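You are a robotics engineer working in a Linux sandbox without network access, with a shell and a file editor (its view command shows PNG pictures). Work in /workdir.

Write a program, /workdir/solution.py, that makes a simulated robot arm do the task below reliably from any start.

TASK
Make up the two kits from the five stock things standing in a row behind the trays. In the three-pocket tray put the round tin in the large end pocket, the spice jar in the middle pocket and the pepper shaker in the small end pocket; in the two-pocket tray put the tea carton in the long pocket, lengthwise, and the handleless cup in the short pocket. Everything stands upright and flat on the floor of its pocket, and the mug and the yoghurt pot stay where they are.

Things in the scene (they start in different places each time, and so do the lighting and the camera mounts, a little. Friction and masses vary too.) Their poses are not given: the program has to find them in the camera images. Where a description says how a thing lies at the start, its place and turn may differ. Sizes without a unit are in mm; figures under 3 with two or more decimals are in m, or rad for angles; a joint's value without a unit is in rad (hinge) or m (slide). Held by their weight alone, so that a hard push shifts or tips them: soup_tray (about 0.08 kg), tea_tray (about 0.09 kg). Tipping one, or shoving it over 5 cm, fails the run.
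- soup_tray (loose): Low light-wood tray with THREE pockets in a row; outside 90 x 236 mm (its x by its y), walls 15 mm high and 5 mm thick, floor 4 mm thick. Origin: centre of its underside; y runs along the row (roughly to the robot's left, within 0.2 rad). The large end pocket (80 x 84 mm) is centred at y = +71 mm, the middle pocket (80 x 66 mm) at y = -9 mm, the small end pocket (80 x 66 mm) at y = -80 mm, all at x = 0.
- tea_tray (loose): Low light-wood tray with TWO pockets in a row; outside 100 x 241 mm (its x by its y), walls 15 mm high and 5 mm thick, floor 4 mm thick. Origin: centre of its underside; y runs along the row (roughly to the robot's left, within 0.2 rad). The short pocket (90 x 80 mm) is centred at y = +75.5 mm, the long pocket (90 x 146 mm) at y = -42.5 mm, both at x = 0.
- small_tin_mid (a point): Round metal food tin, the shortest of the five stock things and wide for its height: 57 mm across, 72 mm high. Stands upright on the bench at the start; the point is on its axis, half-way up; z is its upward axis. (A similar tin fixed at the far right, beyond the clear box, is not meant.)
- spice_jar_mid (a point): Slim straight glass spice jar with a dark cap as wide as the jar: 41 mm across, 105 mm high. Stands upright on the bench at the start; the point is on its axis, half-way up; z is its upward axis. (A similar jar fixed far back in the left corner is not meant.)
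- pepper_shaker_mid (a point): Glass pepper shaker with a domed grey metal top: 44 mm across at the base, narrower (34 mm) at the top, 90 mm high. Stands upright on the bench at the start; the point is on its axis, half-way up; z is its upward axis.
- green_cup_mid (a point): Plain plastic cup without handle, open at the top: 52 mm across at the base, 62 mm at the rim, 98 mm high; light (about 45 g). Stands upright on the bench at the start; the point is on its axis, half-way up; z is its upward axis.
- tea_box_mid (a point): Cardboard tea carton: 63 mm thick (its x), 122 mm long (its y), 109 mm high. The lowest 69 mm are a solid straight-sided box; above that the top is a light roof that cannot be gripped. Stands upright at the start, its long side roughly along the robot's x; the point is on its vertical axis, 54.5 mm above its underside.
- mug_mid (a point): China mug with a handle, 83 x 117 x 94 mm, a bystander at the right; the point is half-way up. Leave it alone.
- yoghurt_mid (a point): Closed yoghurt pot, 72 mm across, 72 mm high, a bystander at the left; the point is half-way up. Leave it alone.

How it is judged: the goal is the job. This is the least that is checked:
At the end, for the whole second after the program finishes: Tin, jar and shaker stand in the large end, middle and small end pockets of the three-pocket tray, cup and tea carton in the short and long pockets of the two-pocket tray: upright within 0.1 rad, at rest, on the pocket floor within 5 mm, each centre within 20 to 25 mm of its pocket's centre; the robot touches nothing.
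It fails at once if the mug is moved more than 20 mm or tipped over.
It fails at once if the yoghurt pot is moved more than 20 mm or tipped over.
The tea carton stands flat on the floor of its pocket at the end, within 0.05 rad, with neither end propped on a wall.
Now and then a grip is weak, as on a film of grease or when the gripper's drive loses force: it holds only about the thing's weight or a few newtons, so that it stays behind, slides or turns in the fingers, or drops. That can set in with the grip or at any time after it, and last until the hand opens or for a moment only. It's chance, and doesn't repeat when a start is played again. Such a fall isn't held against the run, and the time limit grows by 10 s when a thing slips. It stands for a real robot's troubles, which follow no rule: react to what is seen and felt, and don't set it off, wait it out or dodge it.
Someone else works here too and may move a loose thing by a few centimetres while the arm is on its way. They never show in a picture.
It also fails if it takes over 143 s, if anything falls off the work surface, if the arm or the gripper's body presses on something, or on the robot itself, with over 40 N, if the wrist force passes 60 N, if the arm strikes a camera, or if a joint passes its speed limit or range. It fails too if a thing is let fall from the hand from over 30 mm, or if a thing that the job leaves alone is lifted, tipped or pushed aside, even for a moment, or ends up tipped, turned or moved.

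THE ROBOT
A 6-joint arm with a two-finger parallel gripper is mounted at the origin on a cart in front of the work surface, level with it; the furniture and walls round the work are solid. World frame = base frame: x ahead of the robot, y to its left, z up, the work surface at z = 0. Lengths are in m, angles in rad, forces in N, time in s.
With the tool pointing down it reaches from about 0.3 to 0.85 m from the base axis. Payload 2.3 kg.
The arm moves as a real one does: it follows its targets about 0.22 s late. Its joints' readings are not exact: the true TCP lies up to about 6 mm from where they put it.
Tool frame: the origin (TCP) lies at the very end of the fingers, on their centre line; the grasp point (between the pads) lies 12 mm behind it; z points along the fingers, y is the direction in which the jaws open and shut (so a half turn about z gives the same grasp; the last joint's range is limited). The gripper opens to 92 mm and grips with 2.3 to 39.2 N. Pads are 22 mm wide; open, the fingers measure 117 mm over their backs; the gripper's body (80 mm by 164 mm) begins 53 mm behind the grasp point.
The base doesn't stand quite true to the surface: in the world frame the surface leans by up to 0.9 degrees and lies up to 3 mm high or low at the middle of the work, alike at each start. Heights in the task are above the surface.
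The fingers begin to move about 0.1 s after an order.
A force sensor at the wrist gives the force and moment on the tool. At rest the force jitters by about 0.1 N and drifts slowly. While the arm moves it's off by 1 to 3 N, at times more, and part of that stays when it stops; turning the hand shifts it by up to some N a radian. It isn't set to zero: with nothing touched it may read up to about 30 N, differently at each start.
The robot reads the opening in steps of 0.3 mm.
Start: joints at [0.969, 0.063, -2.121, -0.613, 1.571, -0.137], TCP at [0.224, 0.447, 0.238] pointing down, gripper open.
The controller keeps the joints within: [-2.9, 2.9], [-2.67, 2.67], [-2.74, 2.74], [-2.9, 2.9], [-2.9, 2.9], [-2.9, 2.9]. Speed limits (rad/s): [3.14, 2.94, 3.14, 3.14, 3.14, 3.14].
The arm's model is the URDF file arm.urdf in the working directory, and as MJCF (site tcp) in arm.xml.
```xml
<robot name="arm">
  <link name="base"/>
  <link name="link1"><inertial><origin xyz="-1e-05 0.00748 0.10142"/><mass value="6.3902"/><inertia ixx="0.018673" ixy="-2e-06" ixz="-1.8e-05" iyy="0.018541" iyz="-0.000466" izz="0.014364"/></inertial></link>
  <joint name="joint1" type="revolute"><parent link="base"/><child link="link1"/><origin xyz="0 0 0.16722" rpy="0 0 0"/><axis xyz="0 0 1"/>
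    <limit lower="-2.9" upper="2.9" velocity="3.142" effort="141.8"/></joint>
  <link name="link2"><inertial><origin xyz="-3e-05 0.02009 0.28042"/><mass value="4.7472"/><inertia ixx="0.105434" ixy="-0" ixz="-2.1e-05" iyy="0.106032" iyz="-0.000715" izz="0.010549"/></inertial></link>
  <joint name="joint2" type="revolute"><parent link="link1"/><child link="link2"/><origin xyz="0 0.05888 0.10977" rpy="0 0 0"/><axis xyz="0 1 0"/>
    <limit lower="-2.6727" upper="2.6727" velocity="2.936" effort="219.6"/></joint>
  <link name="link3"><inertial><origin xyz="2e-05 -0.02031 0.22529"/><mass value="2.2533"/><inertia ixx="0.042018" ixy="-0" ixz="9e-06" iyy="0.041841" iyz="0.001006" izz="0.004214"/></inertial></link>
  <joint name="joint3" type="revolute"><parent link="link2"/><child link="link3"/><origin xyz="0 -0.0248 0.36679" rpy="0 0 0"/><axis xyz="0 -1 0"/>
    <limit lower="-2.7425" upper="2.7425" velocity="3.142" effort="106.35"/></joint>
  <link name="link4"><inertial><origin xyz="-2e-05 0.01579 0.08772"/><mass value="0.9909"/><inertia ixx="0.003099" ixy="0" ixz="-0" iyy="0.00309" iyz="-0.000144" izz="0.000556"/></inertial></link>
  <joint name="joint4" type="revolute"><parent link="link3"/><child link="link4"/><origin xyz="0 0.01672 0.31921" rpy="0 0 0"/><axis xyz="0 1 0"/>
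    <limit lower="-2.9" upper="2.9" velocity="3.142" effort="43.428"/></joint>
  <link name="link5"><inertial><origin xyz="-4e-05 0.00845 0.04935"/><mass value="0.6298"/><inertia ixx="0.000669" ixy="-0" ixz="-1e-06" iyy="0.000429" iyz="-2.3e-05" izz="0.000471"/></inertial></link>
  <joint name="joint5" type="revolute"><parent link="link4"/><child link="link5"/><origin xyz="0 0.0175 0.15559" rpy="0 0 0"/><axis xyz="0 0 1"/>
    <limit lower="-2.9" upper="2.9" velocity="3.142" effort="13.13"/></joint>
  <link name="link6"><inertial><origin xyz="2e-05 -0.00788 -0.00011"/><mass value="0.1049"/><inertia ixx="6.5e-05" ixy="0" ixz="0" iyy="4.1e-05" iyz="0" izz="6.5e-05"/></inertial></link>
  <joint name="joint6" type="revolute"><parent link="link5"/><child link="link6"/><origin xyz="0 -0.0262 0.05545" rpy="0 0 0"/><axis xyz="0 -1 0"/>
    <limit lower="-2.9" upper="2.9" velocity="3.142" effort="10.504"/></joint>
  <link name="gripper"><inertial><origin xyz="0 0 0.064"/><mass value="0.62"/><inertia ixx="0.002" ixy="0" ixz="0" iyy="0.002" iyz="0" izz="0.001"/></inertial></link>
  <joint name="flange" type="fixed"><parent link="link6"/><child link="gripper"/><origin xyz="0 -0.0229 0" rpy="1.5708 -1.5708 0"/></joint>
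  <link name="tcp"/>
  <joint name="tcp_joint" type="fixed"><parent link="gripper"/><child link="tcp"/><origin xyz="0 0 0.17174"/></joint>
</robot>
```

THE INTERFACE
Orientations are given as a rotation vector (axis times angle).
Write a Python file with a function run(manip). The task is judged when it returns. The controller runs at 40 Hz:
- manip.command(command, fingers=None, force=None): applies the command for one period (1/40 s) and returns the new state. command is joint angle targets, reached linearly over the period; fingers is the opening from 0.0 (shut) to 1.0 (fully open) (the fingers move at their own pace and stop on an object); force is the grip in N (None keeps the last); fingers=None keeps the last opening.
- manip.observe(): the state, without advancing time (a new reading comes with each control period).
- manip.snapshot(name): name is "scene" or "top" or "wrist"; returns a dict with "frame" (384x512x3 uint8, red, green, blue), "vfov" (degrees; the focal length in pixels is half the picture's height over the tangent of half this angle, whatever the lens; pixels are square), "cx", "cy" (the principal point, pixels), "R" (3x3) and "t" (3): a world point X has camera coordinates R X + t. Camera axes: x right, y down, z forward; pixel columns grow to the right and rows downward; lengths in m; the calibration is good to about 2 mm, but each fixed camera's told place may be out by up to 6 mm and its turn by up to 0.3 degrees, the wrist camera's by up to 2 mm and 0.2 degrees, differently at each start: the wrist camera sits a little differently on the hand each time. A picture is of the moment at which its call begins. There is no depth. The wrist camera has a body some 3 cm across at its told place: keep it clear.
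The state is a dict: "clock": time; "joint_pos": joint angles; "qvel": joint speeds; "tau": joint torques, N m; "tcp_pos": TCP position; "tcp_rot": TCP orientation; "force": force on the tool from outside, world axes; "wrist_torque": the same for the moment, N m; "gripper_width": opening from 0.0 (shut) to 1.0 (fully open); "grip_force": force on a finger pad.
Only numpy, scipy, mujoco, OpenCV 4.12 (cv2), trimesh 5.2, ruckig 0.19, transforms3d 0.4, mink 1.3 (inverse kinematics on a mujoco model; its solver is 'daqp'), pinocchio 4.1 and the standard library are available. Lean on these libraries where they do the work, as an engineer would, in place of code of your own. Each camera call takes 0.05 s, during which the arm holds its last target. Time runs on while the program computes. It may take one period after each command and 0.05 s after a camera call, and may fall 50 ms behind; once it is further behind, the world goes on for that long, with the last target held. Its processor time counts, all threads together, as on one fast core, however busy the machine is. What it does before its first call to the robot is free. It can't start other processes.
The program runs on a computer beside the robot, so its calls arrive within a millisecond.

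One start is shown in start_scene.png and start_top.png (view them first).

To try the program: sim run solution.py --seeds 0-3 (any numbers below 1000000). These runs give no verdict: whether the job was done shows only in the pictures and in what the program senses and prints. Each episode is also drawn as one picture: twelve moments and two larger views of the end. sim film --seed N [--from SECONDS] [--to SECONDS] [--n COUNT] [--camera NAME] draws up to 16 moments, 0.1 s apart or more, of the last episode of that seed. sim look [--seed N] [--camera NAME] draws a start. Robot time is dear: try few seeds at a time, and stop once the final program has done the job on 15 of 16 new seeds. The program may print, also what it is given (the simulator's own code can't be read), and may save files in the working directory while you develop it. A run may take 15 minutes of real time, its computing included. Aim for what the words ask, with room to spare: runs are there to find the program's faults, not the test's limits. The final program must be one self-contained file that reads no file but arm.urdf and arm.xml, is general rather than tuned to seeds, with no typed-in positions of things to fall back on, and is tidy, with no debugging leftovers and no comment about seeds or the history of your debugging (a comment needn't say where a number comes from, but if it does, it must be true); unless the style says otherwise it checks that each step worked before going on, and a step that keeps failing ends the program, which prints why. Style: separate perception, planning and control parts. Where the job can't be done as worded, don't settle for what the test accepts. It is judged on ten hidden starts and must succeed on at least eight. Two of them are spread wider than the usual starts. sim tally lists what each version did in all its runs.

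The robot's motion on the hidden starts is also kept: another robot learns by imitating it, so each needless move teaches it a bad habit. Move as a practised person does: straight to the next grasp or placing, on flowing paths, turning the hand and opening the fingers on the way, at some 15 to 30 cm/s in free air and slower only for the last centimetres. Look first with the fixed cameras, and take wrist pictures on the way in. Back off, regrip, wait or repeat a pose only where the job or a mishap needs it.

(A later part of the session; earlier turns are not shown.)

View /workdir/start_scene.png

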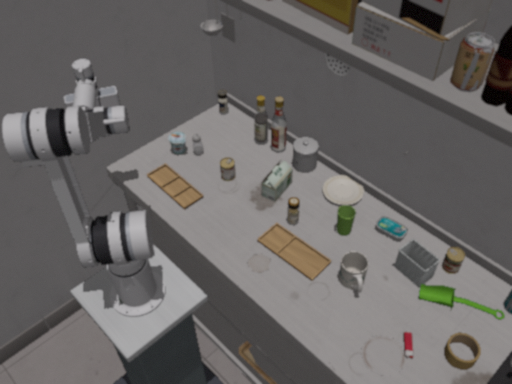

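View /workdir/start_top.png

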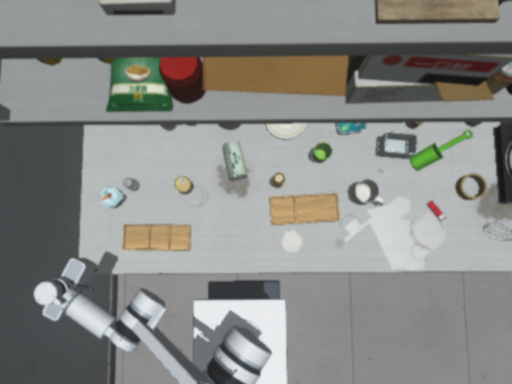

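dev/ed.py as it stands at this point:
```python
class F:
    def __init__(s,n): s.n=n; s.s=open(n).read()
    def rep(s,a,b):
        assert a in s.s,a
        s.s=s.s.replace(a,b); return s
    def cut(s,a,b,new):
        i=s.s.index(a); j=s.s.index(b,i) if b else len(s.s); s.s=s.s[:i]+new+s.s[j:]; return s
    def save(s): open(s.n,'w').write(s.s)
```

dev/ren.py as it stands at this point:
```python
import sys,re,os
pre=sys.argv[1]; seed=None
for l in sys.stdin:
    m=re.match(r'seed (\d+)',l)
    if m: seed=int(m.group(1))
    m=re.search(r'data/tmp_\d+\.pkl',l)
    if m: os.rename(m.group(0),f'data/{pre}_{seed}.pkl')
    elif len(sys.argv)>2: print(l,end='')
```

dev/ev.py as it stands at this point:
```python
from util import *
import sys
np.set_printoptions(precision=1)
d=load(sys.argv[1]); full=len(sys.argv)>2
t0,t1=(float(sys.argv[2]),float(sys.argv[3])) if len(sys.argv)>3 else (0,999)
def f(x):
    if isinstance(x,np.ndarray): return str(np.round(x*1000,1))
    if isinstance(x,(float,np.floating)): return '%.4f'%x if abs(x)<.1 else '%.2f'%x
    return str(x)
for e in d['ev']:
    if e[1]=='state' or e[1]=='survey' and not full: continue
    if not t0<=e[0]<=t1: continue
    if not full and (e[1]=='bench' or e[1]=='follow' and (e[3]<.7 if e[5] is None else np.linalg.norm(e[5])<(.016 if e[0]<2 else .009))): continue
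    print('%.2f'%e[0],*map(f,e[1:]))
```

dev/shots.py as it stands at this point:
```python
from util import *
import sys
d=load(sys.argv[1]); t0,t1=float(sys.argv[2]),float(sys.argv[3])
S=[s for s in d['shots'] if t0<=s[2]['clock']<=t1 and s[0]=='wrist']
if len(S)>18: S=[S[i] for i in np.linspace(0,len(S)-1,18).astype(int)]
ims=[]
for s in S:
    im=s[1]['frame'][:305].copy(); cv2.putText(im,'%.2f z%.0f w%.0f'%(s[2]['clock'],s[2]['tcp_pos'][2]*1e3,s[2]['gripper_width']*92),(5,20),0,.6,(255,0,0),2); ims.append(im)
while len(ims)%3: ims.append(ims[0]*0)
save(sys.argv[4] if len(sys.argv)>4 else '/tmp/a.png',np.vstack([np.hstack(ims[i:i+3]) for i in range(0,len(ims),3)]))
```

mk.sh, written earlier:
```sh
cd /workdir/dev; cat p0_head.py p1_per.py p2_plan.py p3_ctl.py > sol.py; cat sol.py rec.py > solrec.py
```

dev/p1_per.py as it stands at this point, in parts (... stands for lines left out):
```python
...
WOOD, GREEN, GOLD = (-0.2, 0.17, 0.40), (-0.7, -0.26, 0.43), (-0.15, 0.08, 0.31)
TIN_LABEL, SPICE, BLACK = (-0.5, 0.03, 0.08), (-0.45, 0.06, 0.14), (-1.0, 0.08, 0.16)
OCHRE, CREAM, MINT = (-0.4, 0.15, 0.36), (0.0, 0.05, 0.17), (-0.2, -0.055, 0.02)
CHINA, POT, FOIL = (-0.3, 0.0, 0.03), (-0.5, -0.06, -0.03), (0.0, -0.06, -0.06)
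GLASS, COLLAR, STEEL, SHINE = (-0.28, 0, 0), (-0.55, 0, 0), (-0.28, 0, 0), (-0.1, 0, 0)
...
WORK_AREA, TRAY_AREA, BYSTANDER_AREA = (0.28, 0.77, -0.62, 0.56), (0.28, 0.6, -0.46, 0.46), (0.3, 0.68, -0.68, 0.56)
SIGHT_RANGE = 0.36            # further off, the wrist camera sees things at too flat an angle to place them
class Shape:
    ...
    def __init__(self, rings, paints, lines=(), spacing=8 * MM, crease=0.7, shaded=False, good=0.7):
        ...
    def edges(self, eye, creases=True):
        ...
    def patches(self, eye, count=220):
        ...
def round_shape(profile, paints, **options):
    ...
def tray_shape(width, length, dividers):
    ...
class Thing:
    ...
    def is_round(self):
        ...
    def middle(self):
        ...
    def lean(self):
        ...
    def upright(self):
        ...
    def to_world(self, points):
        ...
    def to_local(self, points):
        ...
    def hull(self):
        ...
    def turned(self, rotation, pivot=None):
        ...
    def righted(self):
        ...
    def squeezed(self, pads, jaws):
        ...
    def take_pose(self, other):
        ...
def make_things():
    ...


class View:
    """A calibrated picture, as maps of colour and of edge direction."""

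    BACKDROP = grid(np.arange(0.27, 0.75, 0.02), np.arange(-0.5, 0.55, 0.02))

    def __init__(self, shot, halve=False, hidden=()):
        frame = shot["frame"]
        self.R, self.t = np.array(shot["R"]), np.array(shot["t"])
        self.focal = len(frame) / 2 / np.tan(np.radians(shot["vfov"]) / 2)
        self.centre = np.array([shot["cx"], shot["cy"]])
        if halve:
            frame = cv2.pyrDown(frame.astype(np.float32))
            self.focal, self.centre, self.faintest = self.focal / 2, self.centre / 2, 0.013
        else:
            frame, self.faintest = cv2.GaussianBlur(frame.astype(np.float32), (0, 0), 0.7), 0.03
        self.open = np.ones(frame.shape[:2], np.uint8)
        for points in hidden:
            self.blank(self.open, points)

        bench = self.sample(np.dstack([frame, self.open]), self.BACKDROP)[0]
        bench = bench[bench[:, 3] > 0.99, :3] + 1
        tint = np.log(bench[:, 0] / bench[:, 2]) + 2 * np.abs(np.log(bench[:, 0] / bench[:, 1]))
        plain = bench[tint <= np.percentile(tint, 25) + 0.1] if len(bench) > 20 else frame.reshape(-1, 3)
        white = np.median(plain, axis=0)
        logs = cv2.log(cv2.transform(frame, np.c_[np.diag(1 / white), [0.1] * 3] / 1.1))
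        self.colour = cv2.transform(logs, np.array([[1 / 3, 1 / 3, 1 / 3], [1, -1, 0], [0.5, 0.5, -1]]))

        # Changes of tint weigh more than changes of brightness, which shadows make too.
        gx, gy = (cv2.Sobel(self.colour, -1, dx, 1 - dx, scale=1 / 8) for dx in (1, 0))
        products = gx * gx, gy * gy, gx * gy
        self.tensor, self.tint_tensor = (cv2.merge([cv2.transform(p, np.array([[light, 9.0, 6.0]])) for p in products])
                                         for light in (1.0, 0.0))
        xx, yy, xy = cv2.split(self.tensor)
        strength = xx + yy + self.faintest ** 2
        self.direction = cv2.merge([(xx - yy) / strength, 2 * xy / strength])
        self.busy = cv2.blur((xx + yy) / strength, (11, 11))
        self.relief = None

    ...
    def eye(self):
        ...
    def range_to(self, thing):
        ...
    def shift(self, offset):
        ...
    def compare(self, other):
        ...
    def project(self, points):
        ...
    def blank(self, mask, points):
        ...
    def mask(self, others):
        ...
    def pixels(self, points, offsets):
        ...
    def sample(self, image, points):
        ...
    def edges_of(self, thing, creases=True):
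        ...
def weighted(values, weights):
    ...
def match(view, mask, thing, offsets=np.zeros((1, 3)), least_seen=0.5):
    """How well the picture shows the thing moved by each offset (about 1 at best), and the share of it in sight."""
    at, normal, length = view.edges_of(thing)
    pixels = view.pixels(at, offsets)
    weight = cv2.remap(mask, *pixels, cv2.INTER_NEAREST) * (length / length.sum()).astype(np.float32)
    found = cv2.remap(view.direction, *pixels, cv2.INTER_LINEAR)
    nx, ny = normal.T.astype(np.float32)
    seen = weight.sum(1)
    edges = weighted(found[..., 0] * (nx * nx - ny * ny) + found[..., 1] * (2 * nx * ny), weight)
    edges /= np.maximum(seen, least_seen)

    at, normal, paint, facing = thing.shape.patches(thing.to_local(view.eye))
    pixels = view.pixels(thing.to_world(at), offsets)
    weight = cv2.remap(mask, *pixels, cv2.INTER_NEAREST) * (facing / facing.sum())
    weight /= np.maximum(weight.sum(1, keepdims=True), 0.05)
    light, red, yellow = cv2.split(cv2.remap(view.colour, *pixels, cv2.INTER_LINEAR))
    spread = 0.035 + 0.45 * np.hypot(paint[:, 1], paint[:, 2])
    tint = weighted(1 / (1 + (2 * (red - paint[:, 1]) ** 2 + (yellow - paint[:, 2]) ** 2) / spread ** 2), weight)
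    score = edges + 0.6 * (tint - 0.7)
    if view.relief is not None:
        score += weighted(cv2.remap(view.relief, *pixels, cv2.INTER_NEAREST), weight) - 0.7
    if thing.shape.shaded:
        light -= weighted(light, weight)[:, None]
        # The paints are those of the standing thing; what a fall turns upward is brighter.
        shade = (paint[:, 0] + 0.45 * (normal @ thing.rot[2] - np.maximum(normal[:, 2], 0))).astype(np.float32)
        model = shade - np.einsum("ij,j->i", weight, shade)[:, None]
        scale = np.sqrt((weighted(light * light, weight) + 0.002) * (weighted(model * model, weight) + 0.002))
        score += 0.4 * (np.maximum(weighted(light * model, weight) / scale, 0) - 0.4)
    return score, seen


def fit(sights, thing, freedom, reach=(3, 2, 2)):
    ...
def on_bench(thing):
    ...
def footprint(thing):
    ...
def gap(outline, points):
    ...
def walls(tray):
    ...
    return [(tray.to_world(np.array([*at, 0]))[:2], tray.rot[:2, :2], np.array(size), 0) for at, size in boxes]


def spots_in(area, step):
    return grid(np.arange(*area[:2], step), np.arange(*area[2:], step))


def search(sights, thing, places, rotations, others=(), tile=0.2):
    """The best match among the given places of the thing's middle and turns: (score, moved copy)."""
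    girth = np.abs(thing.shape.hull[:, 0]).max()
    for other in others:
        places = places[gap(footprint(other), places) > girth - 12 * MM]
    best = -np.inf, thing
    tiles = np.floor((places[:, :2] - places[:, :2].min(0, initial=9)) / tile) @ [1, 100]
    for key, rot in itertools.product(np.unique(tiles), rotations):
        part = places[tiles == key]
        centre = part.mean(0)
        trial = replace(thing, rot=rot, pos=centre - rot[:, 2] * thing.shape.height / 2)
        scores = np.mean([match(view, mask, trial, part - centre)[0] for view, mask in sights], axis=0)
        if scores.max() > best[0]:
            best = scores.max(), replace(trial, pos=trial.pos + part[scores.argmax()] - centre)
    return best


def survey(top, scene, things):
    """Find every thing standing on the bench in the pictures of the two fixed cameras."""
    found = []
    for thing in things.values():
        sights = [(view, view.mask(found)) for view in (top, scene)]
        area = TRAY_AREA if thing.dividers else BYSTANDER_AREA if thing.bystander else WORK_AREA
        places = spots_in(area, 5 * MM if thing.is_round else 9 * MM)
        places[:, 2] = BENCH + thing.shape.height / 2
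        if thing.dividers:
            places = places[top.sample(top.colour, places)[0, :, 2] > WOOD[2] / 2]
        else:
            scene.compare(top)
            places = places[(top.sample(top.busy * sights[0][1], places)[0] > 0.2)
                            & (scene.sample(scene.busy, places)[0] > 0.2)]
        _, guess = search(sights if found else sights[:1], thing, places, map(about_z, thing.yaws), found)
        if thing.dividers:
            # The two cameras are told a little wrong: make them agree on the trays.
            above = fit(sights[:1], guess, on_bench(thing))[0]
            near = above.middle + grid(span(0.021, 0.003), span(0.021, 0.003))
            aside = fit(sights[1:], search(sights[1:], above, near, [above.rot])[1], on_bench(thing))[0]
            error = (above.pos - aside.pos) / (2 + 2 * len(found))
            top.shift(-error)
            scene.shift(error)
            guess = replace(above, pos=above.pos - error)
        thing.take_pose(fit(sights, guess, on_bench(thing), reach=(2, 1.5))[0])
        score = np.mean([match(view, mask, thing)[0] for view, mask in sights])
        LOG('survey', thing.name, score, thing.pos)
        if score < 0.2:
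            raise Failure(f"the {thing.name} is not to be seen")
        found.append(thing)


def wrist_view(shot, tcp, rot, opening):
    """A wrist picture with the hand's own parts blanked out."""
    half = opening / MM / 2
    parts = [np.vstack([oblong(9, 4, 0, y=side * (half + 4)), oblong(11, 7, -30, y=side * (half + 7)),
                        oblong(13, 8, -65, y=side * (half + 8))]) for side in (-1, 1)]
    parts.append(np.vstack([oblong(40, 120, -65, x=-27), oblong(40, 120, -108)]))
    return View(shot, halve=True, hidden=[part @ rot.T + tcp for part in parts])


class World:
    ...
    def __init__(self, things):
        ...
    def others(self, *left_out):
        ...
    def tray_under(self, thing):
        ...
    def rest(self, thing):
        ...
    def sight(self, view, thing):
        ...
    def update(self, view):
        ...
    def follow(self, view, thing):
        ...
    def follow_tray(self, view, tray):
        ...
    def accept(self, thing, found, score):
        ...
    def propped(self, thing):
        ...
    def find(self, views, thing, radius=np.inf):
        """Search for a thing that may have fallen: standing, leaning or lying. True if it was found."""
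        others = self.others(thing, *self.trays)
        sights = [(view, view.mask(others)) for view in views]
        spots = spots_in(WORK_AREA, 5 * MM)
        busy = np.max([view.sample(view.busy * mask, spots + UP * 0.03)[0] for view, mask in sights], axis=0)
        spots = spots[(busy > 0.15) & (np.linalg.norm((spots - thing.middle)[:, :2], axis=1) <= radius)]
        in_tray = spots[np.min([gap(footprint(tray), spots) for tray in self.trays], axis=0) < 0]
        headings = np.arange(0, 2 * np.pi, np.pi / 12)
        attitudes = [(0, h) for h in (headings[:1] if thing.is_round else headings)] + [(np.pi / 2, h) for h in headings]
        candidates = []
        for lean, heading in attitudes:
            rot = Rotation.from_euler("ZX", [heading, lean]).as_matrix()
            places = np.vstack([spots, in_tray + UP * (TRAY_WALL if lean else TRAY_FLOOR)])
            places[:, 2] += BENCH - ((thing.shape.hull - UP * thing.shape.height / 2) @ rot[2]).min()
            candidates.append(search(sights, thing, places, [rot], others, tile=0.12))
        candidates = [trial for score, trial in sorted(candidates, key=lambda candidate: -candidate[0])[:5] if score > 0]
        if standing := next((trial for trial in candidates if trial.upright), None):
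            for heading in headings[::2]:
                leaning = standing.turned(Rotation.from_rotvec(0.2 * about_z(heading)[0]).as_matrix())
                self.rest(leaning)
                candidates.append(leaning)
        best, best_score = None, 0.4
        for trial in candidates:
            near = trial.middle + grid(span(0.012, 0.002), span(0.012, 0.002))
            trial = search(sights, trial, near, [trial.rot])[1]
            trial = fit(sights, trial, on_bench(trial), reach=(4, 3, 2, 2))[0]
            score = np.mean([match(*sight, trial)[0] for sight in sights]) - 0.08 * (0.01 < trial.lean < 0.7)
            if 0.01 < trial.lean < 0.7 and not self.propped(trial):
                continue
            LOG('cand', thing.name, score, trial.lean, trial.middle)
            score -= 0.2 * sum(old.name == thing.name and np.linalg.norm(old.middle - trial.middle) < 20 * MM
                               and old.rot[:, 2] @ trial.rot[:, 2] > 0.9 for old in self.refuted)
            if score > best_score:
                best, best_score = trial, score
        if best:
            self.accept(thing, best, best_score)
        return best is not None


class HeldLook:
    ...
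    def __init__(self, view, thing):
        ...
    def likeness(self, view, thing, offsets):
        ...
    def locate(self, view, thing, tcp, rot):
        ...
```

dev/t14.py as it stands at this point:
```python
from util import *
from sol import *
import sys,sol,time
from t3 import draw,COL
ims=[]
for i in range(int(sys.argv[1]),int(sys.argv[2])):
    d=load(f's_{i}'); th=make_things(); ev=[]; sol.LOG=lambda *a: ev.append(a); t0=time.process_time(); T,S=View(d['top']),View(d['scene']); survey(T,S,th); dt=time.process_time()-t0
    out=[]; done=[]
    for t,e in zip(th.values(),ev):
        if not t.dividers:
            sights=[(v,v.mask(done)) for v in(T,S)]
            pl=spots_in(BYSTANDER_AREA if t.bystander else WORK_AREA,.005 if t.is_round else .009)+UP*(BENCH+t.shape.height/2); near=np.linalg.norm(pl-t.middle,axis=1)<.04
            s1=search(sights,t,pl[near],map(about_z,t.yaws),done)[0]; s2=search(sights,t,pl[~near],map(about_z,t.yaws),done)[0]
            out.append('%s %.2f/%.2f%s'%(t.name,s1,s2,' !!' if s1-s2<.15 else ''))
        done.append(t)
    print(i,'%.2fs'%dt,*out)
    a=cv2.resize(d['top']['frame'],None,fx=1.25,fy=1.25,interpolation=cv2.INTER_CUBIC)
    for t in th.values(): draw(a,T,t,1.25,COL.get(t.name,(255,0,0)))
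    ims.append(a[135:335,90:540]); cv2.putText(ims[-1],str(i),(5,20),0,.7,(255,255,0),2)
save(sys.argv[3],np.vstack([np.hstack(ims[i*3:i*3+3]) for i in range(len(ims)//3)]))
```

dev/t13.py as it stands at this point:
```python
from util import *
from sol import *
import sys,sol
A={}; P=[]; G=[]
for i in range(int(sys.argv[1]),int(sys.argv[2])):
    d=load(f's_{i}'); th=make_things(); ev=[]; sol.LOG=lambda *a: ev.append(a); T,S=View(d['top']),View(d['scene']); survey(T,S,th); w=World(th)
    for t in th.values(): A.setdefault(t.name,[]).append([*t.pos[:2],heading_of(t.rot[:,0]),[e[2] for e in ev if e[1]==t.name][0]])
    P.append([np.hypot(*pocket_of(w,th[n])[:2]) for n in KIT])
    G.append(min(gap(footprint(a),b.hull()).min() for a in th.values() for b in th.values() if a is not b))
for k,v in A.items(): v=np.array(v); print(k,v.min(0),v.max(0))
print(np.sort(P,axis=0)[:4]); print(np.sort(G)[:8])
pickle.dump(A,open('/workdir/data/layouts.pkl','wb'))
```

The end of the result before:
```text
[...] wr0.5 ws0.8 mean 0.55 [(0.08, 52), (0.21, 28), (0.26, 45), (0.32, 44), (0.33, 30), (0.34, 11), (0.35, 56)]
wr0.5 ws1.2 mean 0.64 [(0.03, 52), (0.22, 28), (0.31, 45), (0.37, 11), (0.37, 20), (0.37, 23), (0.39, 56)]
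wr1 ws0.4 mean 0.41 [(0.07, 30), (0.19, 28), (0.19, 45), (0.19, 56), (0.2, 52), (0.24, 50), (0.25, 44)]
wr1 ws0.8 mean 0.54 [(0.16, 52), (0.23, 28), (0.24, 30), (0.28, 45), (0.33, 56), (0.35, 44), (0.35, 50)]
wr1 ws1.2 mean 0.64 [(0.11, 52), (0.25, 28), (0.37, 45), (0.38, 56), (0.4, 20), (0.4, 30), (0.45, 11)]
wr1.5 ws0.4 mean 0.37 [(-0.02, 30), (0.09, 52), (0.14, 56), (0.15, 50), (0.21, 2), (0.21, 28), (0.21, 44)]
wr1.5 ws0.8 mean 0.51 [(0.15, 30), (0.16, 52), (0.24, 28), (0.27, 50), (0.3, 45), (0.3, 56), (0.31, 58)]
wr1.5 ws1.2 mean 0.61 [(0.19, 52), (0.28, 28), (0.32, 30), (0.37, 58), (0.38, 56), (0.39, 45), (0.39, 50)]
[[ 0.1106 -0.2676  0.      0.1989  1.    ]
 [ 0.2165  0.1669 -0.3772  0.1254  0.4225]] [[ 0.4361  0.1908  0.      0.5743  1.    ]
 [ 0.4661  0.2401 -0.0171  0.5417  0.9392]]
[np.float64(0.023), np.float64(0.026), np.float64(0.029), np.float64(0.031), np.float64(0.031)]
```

```bash
cd /workdir/dev && export OPENBLAS_NUM_THREADS=1; cat > e1.py <<'E'
from ed import F
F('p1_per.py').rep('''            self.focal, self.centre, self.faintest = self.focal / 2, self.centre / 2, 0.013
        else:
            frame, self.faintest = cv2.GaussianBlur(frame.astype(np.float32), (0, 0), 0.7), 0.03
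''','''            self.focal, self.centre = self.focal / 2, self.centre / 2
        else:
            frame = cv2.GaussianBlur(frame.astype(np.float32), (0, 0), 0.7)
        # From afar faint edges are lost, and light and shade tell more.
        faintest, self.shading_weight = (0.013, 0.4) if close else (0.03, 0.8)
''').rep("self.faintest ** 2","faintest ** 2").rep("halve=False","close=False").rep("if halve:","if close:").rep("halve=True","close=True").rep(
"score += 0.4 * (np.maximum(weighted(light * model","score += view.shading_weight * (np.maximum(weighted(light * model").rep('''def search(sights, thing, places, rotations, others=(), tile=0.2):''','''def search(sights, thing, places, rotations, others=(), room=-12 * MM, tile=0.2):''').rep("> girth - 12 * MM]","> girth + room]").rep('''        scores = np.mean([match(view, mask, trial, part - centre)[0] for view, mask in sights], axis=0)
''','''        scores, in_sight = np.mean([match(view, mask, trial, part - centre) for view, mask in sights], axis=0)
        scores -= 0.4 * (1 - in_sight)
''').rep("map(about_z, thing.yaws), found)","map(about_z, thing.yaws), found, room=4 * MM)").rep("if score > 0]","if score > -0.1]").save()
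F('t14.py').rep("map(about_z,t.yaws),done)[0]; s2=search(sights,t,pl[~near],map(about_z,t.yaws),done)[0]","map(about_z,t.yaws),done,.004)[0]; s2=search(sights,t,pl[~near],map(about_z,t.yaws),done,.004)[0]").rep("s1-s2<.15","s1-s2<.25").save()
E
python e1.py; sh mk.sh; python t14.py 24 42 /tmp/a.png > /tmp/o1 & python t14.py 42 60 /tmp/b.png > /tmp/o2 & python t14.py 0 24 /tmp/c.png > /tmp/o0; wait; cat /tmp/o0 /tmp/o1 /tmp/o2 | grep '!!'; cp ../data/layouts.pkl /tmp/old.pkl; python t13.py 0 60; python - <<'E'
import pickle,numpy as np
a=pickle.load(open('/tmp/old.pkl','rb'));b=pickle.load(open('/workdir/data/layouts.pkl','rb'))
for k in a: d=np.linalg.norm((np.array(a[k])-b[k])[:,:2],axis=1); print(k,[(int(i),round(float(d[i]),3)) for i in np.flatnonzero(d>.004)])
E
cat > wrong.py <<'E'

_sv = survey
def survey(a, b, things):
    _sv(a, b, things); s = things['shaker']; spots = spots_in((.55, .68, -.35, .38), .02)
    spots = spots[np.min([gap(footprint(o), spots) for o in things.values()], axis=0) > .06]
    s.pos = spots[np.linalg.norm(spots - s.pos, axis=1).argmax()] + UP * BENCH
_co = choose_order
def choose_order(*a): return sorted(_co(*a), key=lambda n: n != 'shaker')
E
cd ..; cat dev/sol.py dev/wrong.py dev/rec.py > dev/solwrong.py; sim run dev/solwrong.py --seeds 56-56 | python dev/ren.py t v
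```

```text
7 0.56s cup 0.94/0.46 tin 1.03/0.58 jar 1.11/0.03 carton 0.53/0.30 !! yoghurt 0.92/0.38 mug 0.95/0.31 shaker 0.83/0.24
12 0.58s cup 1.03/0.36 tin 1.28/0.66 jar 1.18/0.03 carton 0.57/0.30 yoghurt 0.61/0.38 !! mug 0.88/0.30 shaker 0.86/0.23
24 0.67s cup 0.98/0.46 tin 1.27/0.67 jar 1.02/0.06 carton 0.50/0.27 !! yoghurt 0.68/0.29 mug 0.92/0.29 shaker 0.58/0.26
28 0.63s cup 0.87/0.38 tin 1.28/0.65 jar 1.13/0.06 carton 0.62/0.22 yoghurt 0.99/0.27 mug 0.84/0.18 shaker 0.51/0.35 !!
30 0.64s cup 0.99/0.31 tin 1.11/0.41 jar 1.00/0.12 carton 0.70/0.22 yoghurt 0.81/0.29 mug 0.81/0.29 shaker 0.44/0.28 !!
50 0.63s cup 0.94/0.24 tin 1.12/0.49 jar 1.01/0.01 carton 0.58/0.23 yoghurt 0.75/0.15 mug 0.82/0.24 shaker 0.58/0.39 !!
52 0.72s cup 0.93/0.24 tin 0.87/0.36 jar 1.15/-0.10 carton 0.49/0.14 yoghurt 0.83/-0.10 mug 0.53/0.09 shaker 0.31/0.16 !!
tea tray [ 0.3408 -0.2688 -0.202   0.8565] [0.4994 0.3072 0.1966 1.0073]
soup tray [ 0.3377 -0.3094 -0.2007  0.7888] [0.5076 0.2913 0.1915 0.9867]
cup [ 0.5142 -0.3747  0.      0.8129] [0.6949 0.3834 0.     1.0597]
tin [ 0.5199 -0.3745  0.      0.8686] [0.7039 0.3697 0.     1.3905]
jar [ 0.51   -0.3506  0.      0.7173] [0.7042 0.3702 0.     1.2589]
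carton [ 0.5144 -0.3498 -2.3195  0.5163] [ 0.6674  0.3798 -0.9983  0.723 ]
yoghurt [0.4248 0.3003 0.     0.5044] [0.5901 0.515  0.     1.0689]
mug [ 0.4089 -0.5488  0.      0.5364] [ 0.5654 -0.3089  0.      0.9926]
shaker [ 0.521  -0.3854  0.      0.3198] [0.7232 0.3659 0.     0.9407]
[[0.3848 0.4135 0.3739 0.3813 0.3958]
 [0.3944 0.4149 0.374  0.3837 0.4048]
 [0.3945 0.4163 0.3951 0.3853 0.4057]
 [0.4046 0.4212 0.3977 0.3911 0.4067]]
[0.0211 0.0263 0.0265 0.0267 0.0268 0.0273 0.0275 0.028 ]
tea tray []
soup tray []
cup []
tin [(24, 0.005), (30, 0.004)]
jar []
carton [(5, 0.008)]
yoghurt [(0, 0.005)]
mug [(44, 0.004)]
shaker [(0, 0.006), (23, 0.006), (25, 0.006), (52, 0.262), (56, 0.196)]
seed 56: ran (43.6 s, 2.4 s of it while the program computed)
  peaks (forces smoothed over 0.04 s; joint_speed as a share of its limit): {'wrist_N': 17.5, 'joint_speed': 0.45}
  printed:
    5.0 s: the shaker is not where it was.
    19.8 s: the shaker is not where it was.
    Stopped: there is no safe way to take the shaker to its pocket.
seed 56 drawn, picture: /workdir/pics/film_99_56.png
1 run
```

```bash
cd /workdir/dev && export OPENBLAS_NUM_THREADS=1; python ev.py t_56 | grep -v "follow [^s]\|follow soup\|survey\|hold" | awk '!($2=="cand" && $4<0.3)' | cut -c1-200; python shots.py t_56 4 21 /tmp/b.png
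```

View /tmp/b.png

```text
0.00 grasp shaker Grasp(point=array([0.   , 0.   , 0.054]), yaw=np.float64(1.2566370614359137), tilt=0, opening=0.064, cost=0.0) 0.39
0.00 approach shaker
1.82 follow shaker 1.00 0.35 None [659.6 363.2  -4.5]
2.34 follow shaker 1.00 0.35 None [659.6 363.2  -4.5]
2.67 follow shaker 1.00 0.35 None [659.6 363.2  -4.5]
2.87 follow shaker 1.00 0.35 None [659.6 363.2  -4.5]
3.04 follow shaker 1.00 0.35 None [659.6 363.2  -4.5]
3.24 follow shaker 1.00 0.35 None [659.6 363.2  -4.5]
3.42 follow shaker 1.00 0.35 None [659.6 363.2  -4.5]
3.62 follow shaker 1.00 0.35 None [659.6 363.2  -4.5]
3.79 follow shaker 1.00 0.35 None [659.6 363.2  -4.5]
3.99 follow shaker 1.00 0.35 None [659.6 363.2  -4.5]
4.17 follow shaker 1.00 0.35 None [659.6 363.2  -4.5]
4.34 follow shaker 1.00 0.35 None [659.6 363.2  -4.5]
4.54 follow shaker 1.00 0.35 None [659.6 363.2  -4.5]
4.72 follow shaker 1.00 0.35 None [659.6 363.2  -4.5]
4.92 follow shaker 1.00 0.35 None [659.6 363.2  -4.5]
5.02 follow shaker 1.00 0.35 None [659.6 363.2  -4.5]
5.02 MISHAP the shaker is not where it was
5.02 follow shaker 1.00 0.35 None [659.6 363.2  -4.5]
7.34 cand shaker 0.43 1.57 [696.2 302.1  17.2]
7.34 cand shaker 0.50 1.57 [655.1 290.2  17.3]
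7.34 cand shaker 0.32 1.56 [694.1 302.2  17.5]
7.34 cand shaker 0.48 1.57 [650.  294.2  17.3]
7.34 follow shaker 1.00 0.35 None [631.9 251.7  17.3]
7.34 cand shaker 0.43 1.57 [697.  301.9  17.4]
7.34 cand shaker 0.42 0.0000 [674.  236.4  40.5]
7.34 cand shaker 0.50 1.57 [655.6 290.   17.5]
7.34 cand shaker 0.57 1.57 [651.8 201.6  17.5]
7.34 cand shaker 0.36 1.57 [685.3 280.1  17.5]
8.14 grasp shaker None inf
8.14 grasp carton Grasp(point=array([0.   , 0.   , 0.065]), yaw=np.float64(0.25057730984484183), tilt=0, opening=0.089, cost=np.float64(0.0)) 2.18
8.14 approach carton
9.54 follow shaker 1.00 0.35 None [676.4 235.5  18.1]
10.07 grip carton 0.0631 13.97 [0.7 0.3 1.9]
10.67 follow shaker 1.00 0.35 None [676.4 235.5  18.1]
11.17 follow shaker 1.00 0.35 None [676.4 235.5  18.1]
11.67 follow shaker 0.73 0.35 None [677.1 236.9  18.1]
14.32 touch carton 0.0006 [-558.3 1047.8 5555.1]
14.57 grasp shaker Grasp(point=array([-4.14260761e-07,  5.99955963e-03,  4.94273080e-02]), yaw=np.float64(1.0306962694583124), tilt=np.float64(-0.3), opening=0.064, cost=0.6) 5.05
14.57 approach shaker
17.11 follow shaker 1.00 0.35 None [676.7 238.7  18.1]
17.41 follow shaker 1.00 0.35 None [676.7 238.7  18.1]
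17.61 follow shaker 1.00 0.35 None [676.7 238.7  18.1]
17.81 follow shaker 0.90 0.35 None [676.7 238.7  18.1]
17.98 follow shaker 0.95 0.35 None [676.7 238.7  18.1]
18.18 follow shaker 1.00 0.35 None [676.7 238.7  18.1]
18.36 follow shaker 1.00 0.35 None [676.7 238.7  18.1]
18.56 follow shaker 1.00 0.35 None [676.7 238.7  18.1]
18.73 follow shaker 1.00 0.35 None [676.7 238.7  18.1]
18.93 follow shaker 1.00 0.35 None [676.7 238.7  18.1]
19.11 follow shaker 1.00 0.35 None [676.7 238.7  18.1]
19.31 follow shaker 1.00 0.35 None [676.7 238.7  18.1]
19.48 follow shaker 1.00 0.35 None [676.7 238.7  18.1]
19.68 follow shaker 0.90 0.35 None [676.7 238.7  18.1]
19.76 follow shaker 0.90 0.35 None [676.7 238.7  18.1]
19.76 MISHAP the shaker is not where it was
22.31 cand shaker 0.44 1.56 [775.5 120.1  17.5]
22.31 cand shaker 0.36 1.57 [728.3 151.9  17.3]
22.31 cand shaker 0.37 1.57 [675.7 206.8  17.4]
22.31 cand shaker 0.38 1.57 [613.3 109.4  17.3]
22.31 cand shaker 0.34 1.56 [660.2 209.2  17.7]
22.93 grasp shaker None inf
22.93 grasp cup Grasp(point=array([0.   , 0.   , 0.068]), yaw=np.float64(0.20943951023931717), tilt=0, opening=0.085, cost=0.0) 1.37
22.93 approach cup
23.61 follow shaker 1.00 0.40 [-9.6  4.4 -0.1] [743.4 142.1  17. ]
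26.06 grip cup 0.0584 14.23 [ 0.  -0.9  1.7]
29.06 touch cup 0.0000 [-2678.8   504.4 10531.4]
29.31 grasp shaker None inf
29.31 grasp tin Grasp(point=array([0.   , 0.   , 0.052]), yaw=np.float64(0.628318530717956), tilt=0, opening=0.083, cost=0.0) 0.39
29.31 approach tin
31.83 grip tin 0.0571 14.01 [ 0.5 -0.2  1.8]
34.83 touch tin -0.0007 [-1788.9  -839.1  8008.9]
35.08 grasp shaker None inf
35.08 grasp jar Grasp(point=array([0.   , 0.   , 0.066]), yaw=np.float64(-2.0816681711721685e-15), tilt=0, opening=0.067, cost=0.0) 0.42
35.08 approach jar
36.98 follow shaker 0.84 0.48 [  7.8 -11.8  -0.3] [734.5 147.   16.9]
38.08 grip jar 0.0405 14.08 [0.4 0.1 1.8]
41.31 touch jar -0.0006 [ 200.6   -2.9 3465.1]
41.56 grasp shaker None inf
41.56 grasp shaker None inf
41.56 grasp shaker None inf
```

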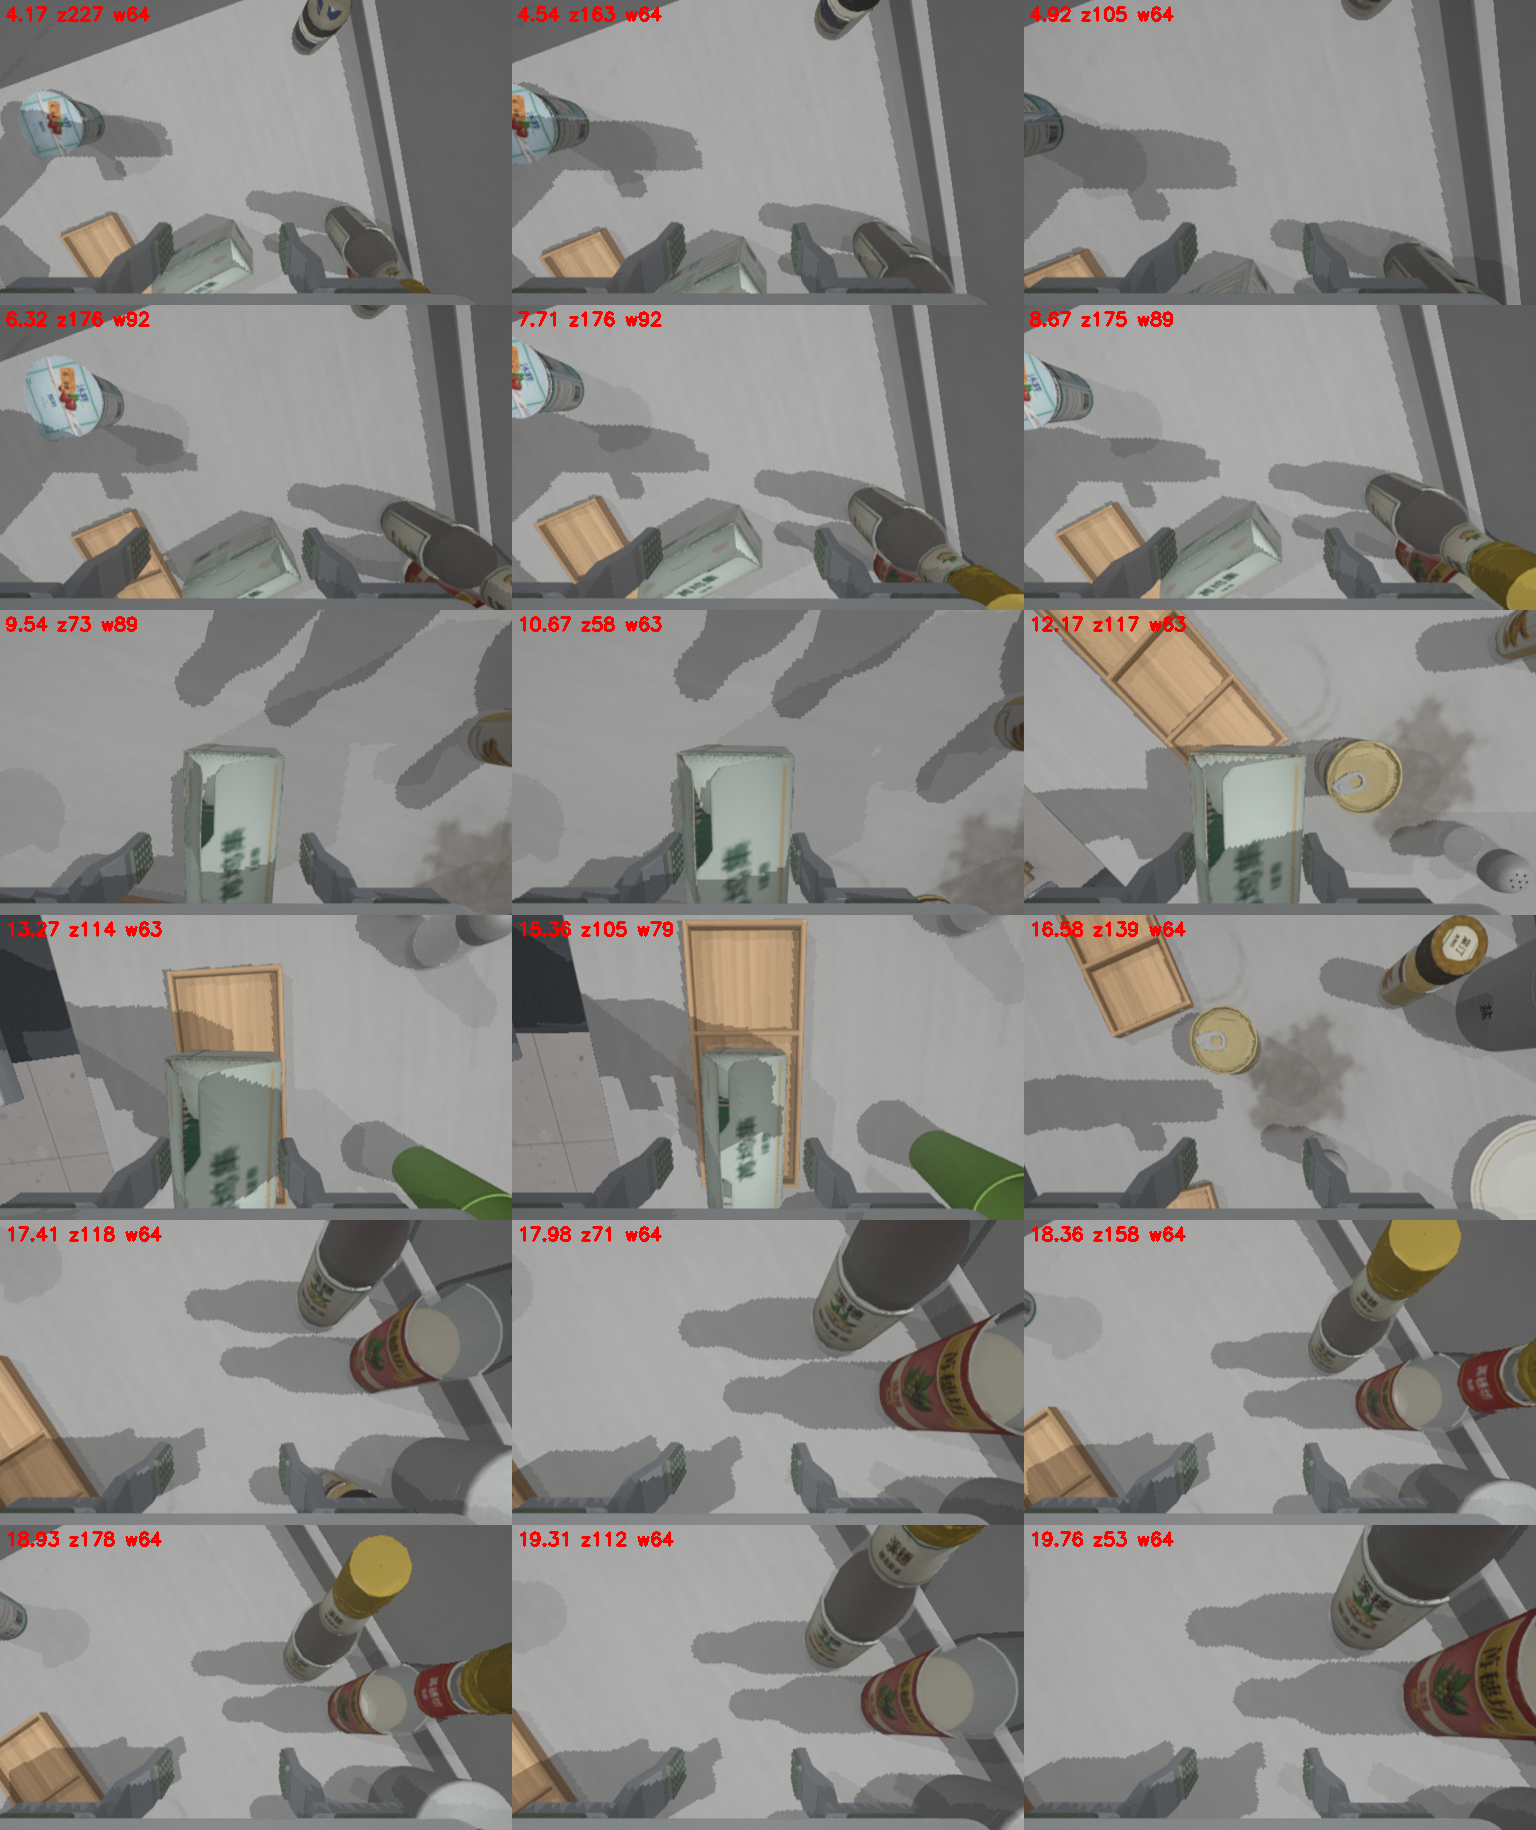

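```bash
cd /workdir/dev && export OPENBLAS_NUM_THREADS=1; python ev.py t_56 7 9 | cut -c1-150; python plot.py t_56 0 22
```

View /tmp/a.png

```text
7.34 cand shaker 0.43 1.57 [696.2 302.1  17.2]
7.34 cand shaker 0.50 1.57 [655.1 290.2  17.3]
7.34 cand shaker 0.32 1.56 [694.1 302.2  17.5]
7.34 cand shaker 0.48 1.57 [650.  294.2  17.3]
7.34 cand shaker 0.25 1.57 [720.6 332.5  17.5]
7.34 follow carton 0.54 0.68 [2.5 0.1 0. ] [574.2 255.7  -4.5]
7.34 follow yoghurt 0.73 0.67 [-0.2 -2.6  0. ] [482.7 489.9  -4.5]
7.34 follow shaker 1.00 0.35 None [631.9 251.7  17.3]
7.34 follow soup tray 0.32 1.03 [0.7 0.6 0. ] [430.5 238.7  -4.5]
7.34 cand shaker 0.43 1.57 [697.  301.9  17.4]
7.34 cand shaker 0.42 0.0000 [674.  236.4  40.5]
7.34 cand shaker 0.50 1.57 [655.6 290.   17.5]
7.34 cand shaker 0.57 1.57 [651.8 201.6  17.5]
7.34 cand shaker 0.36 1.57 [685.3 280.1  17.5]
7.34 follow carton 0.64 0.69 [-2.1 -0.   0. ] [576.7 255.8  -4.5]
7.34 follow yoghurt 0.73 0.67 [0.  0.3 0. ] [482.5 487.3  -4.5]
7.34 follow shaker 0.65 0.53 [-1.7  1.7  0.1] [674.6 240.3  17.3]
7.34 follow soup tray 0.32 1.03 [0.2 0.1 0. ] [431.1 239.1  -4.5]
8.14 follow carton 0.64 0.68 [-0.2  0.4  0. ] [574.5 255.7  -4.5]
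8.14 follow yoghurt 0.73 0.68 [0.1 0.2 0. ] [482.5 487.6  -4.5]
8.14 follow shaker 0.57 0.54 [ 0.3 -0.3  0.1] [673.  242.1  17.4]
8.14 follow soup tray 0.32 1.03 [ 0.1 -0.   0. ] [431.2 239.2  -4.5]
8.14 grasp shaker None inf
8.14 grasp carton Grasp(point=array([0.   , 0.   , 0.065]), yaw=np.float64(0.25057730984484183), tilt=0, opening=0.089, cost=np.float64(0.0)) 2.18
8.14 approach carton
8.67 follow carton 0.67 0.74 [ 0.5 -0.4  0. ] [574.3 256.1  -4.5]
8.67 follow yoghurt 0.73 0.79 [-0.2 -0.1  0. ] [482.6 487.8  -4.5]
8.67 follow shaker 0.60 0.50 [ 0.3 -0.3  0.4] [673.3 241.8  17.5]
8.67 follow soup tray 0.24 1.02 [-0.5  0.1  0. ] [431.2 239.2  -4.5]
8.92 follow carton 0.80 0.80 [-0.1 -1.9  0. ] [574.9 255.7  -4.5]
8.92 follow yoghurt 0.62 0.88 [-0.9 -0.6  0. ] [482.5 487.7  -4.5]
8.92 follow shaker 0.63 0.51 [ 2.8 -6.   0.1] [673.6 241.5  17.9]
8.92 follow soup tray 0.19 0.98 [-0.7 -0.7 -0. ] [430.9 239.3  -4.5]
```

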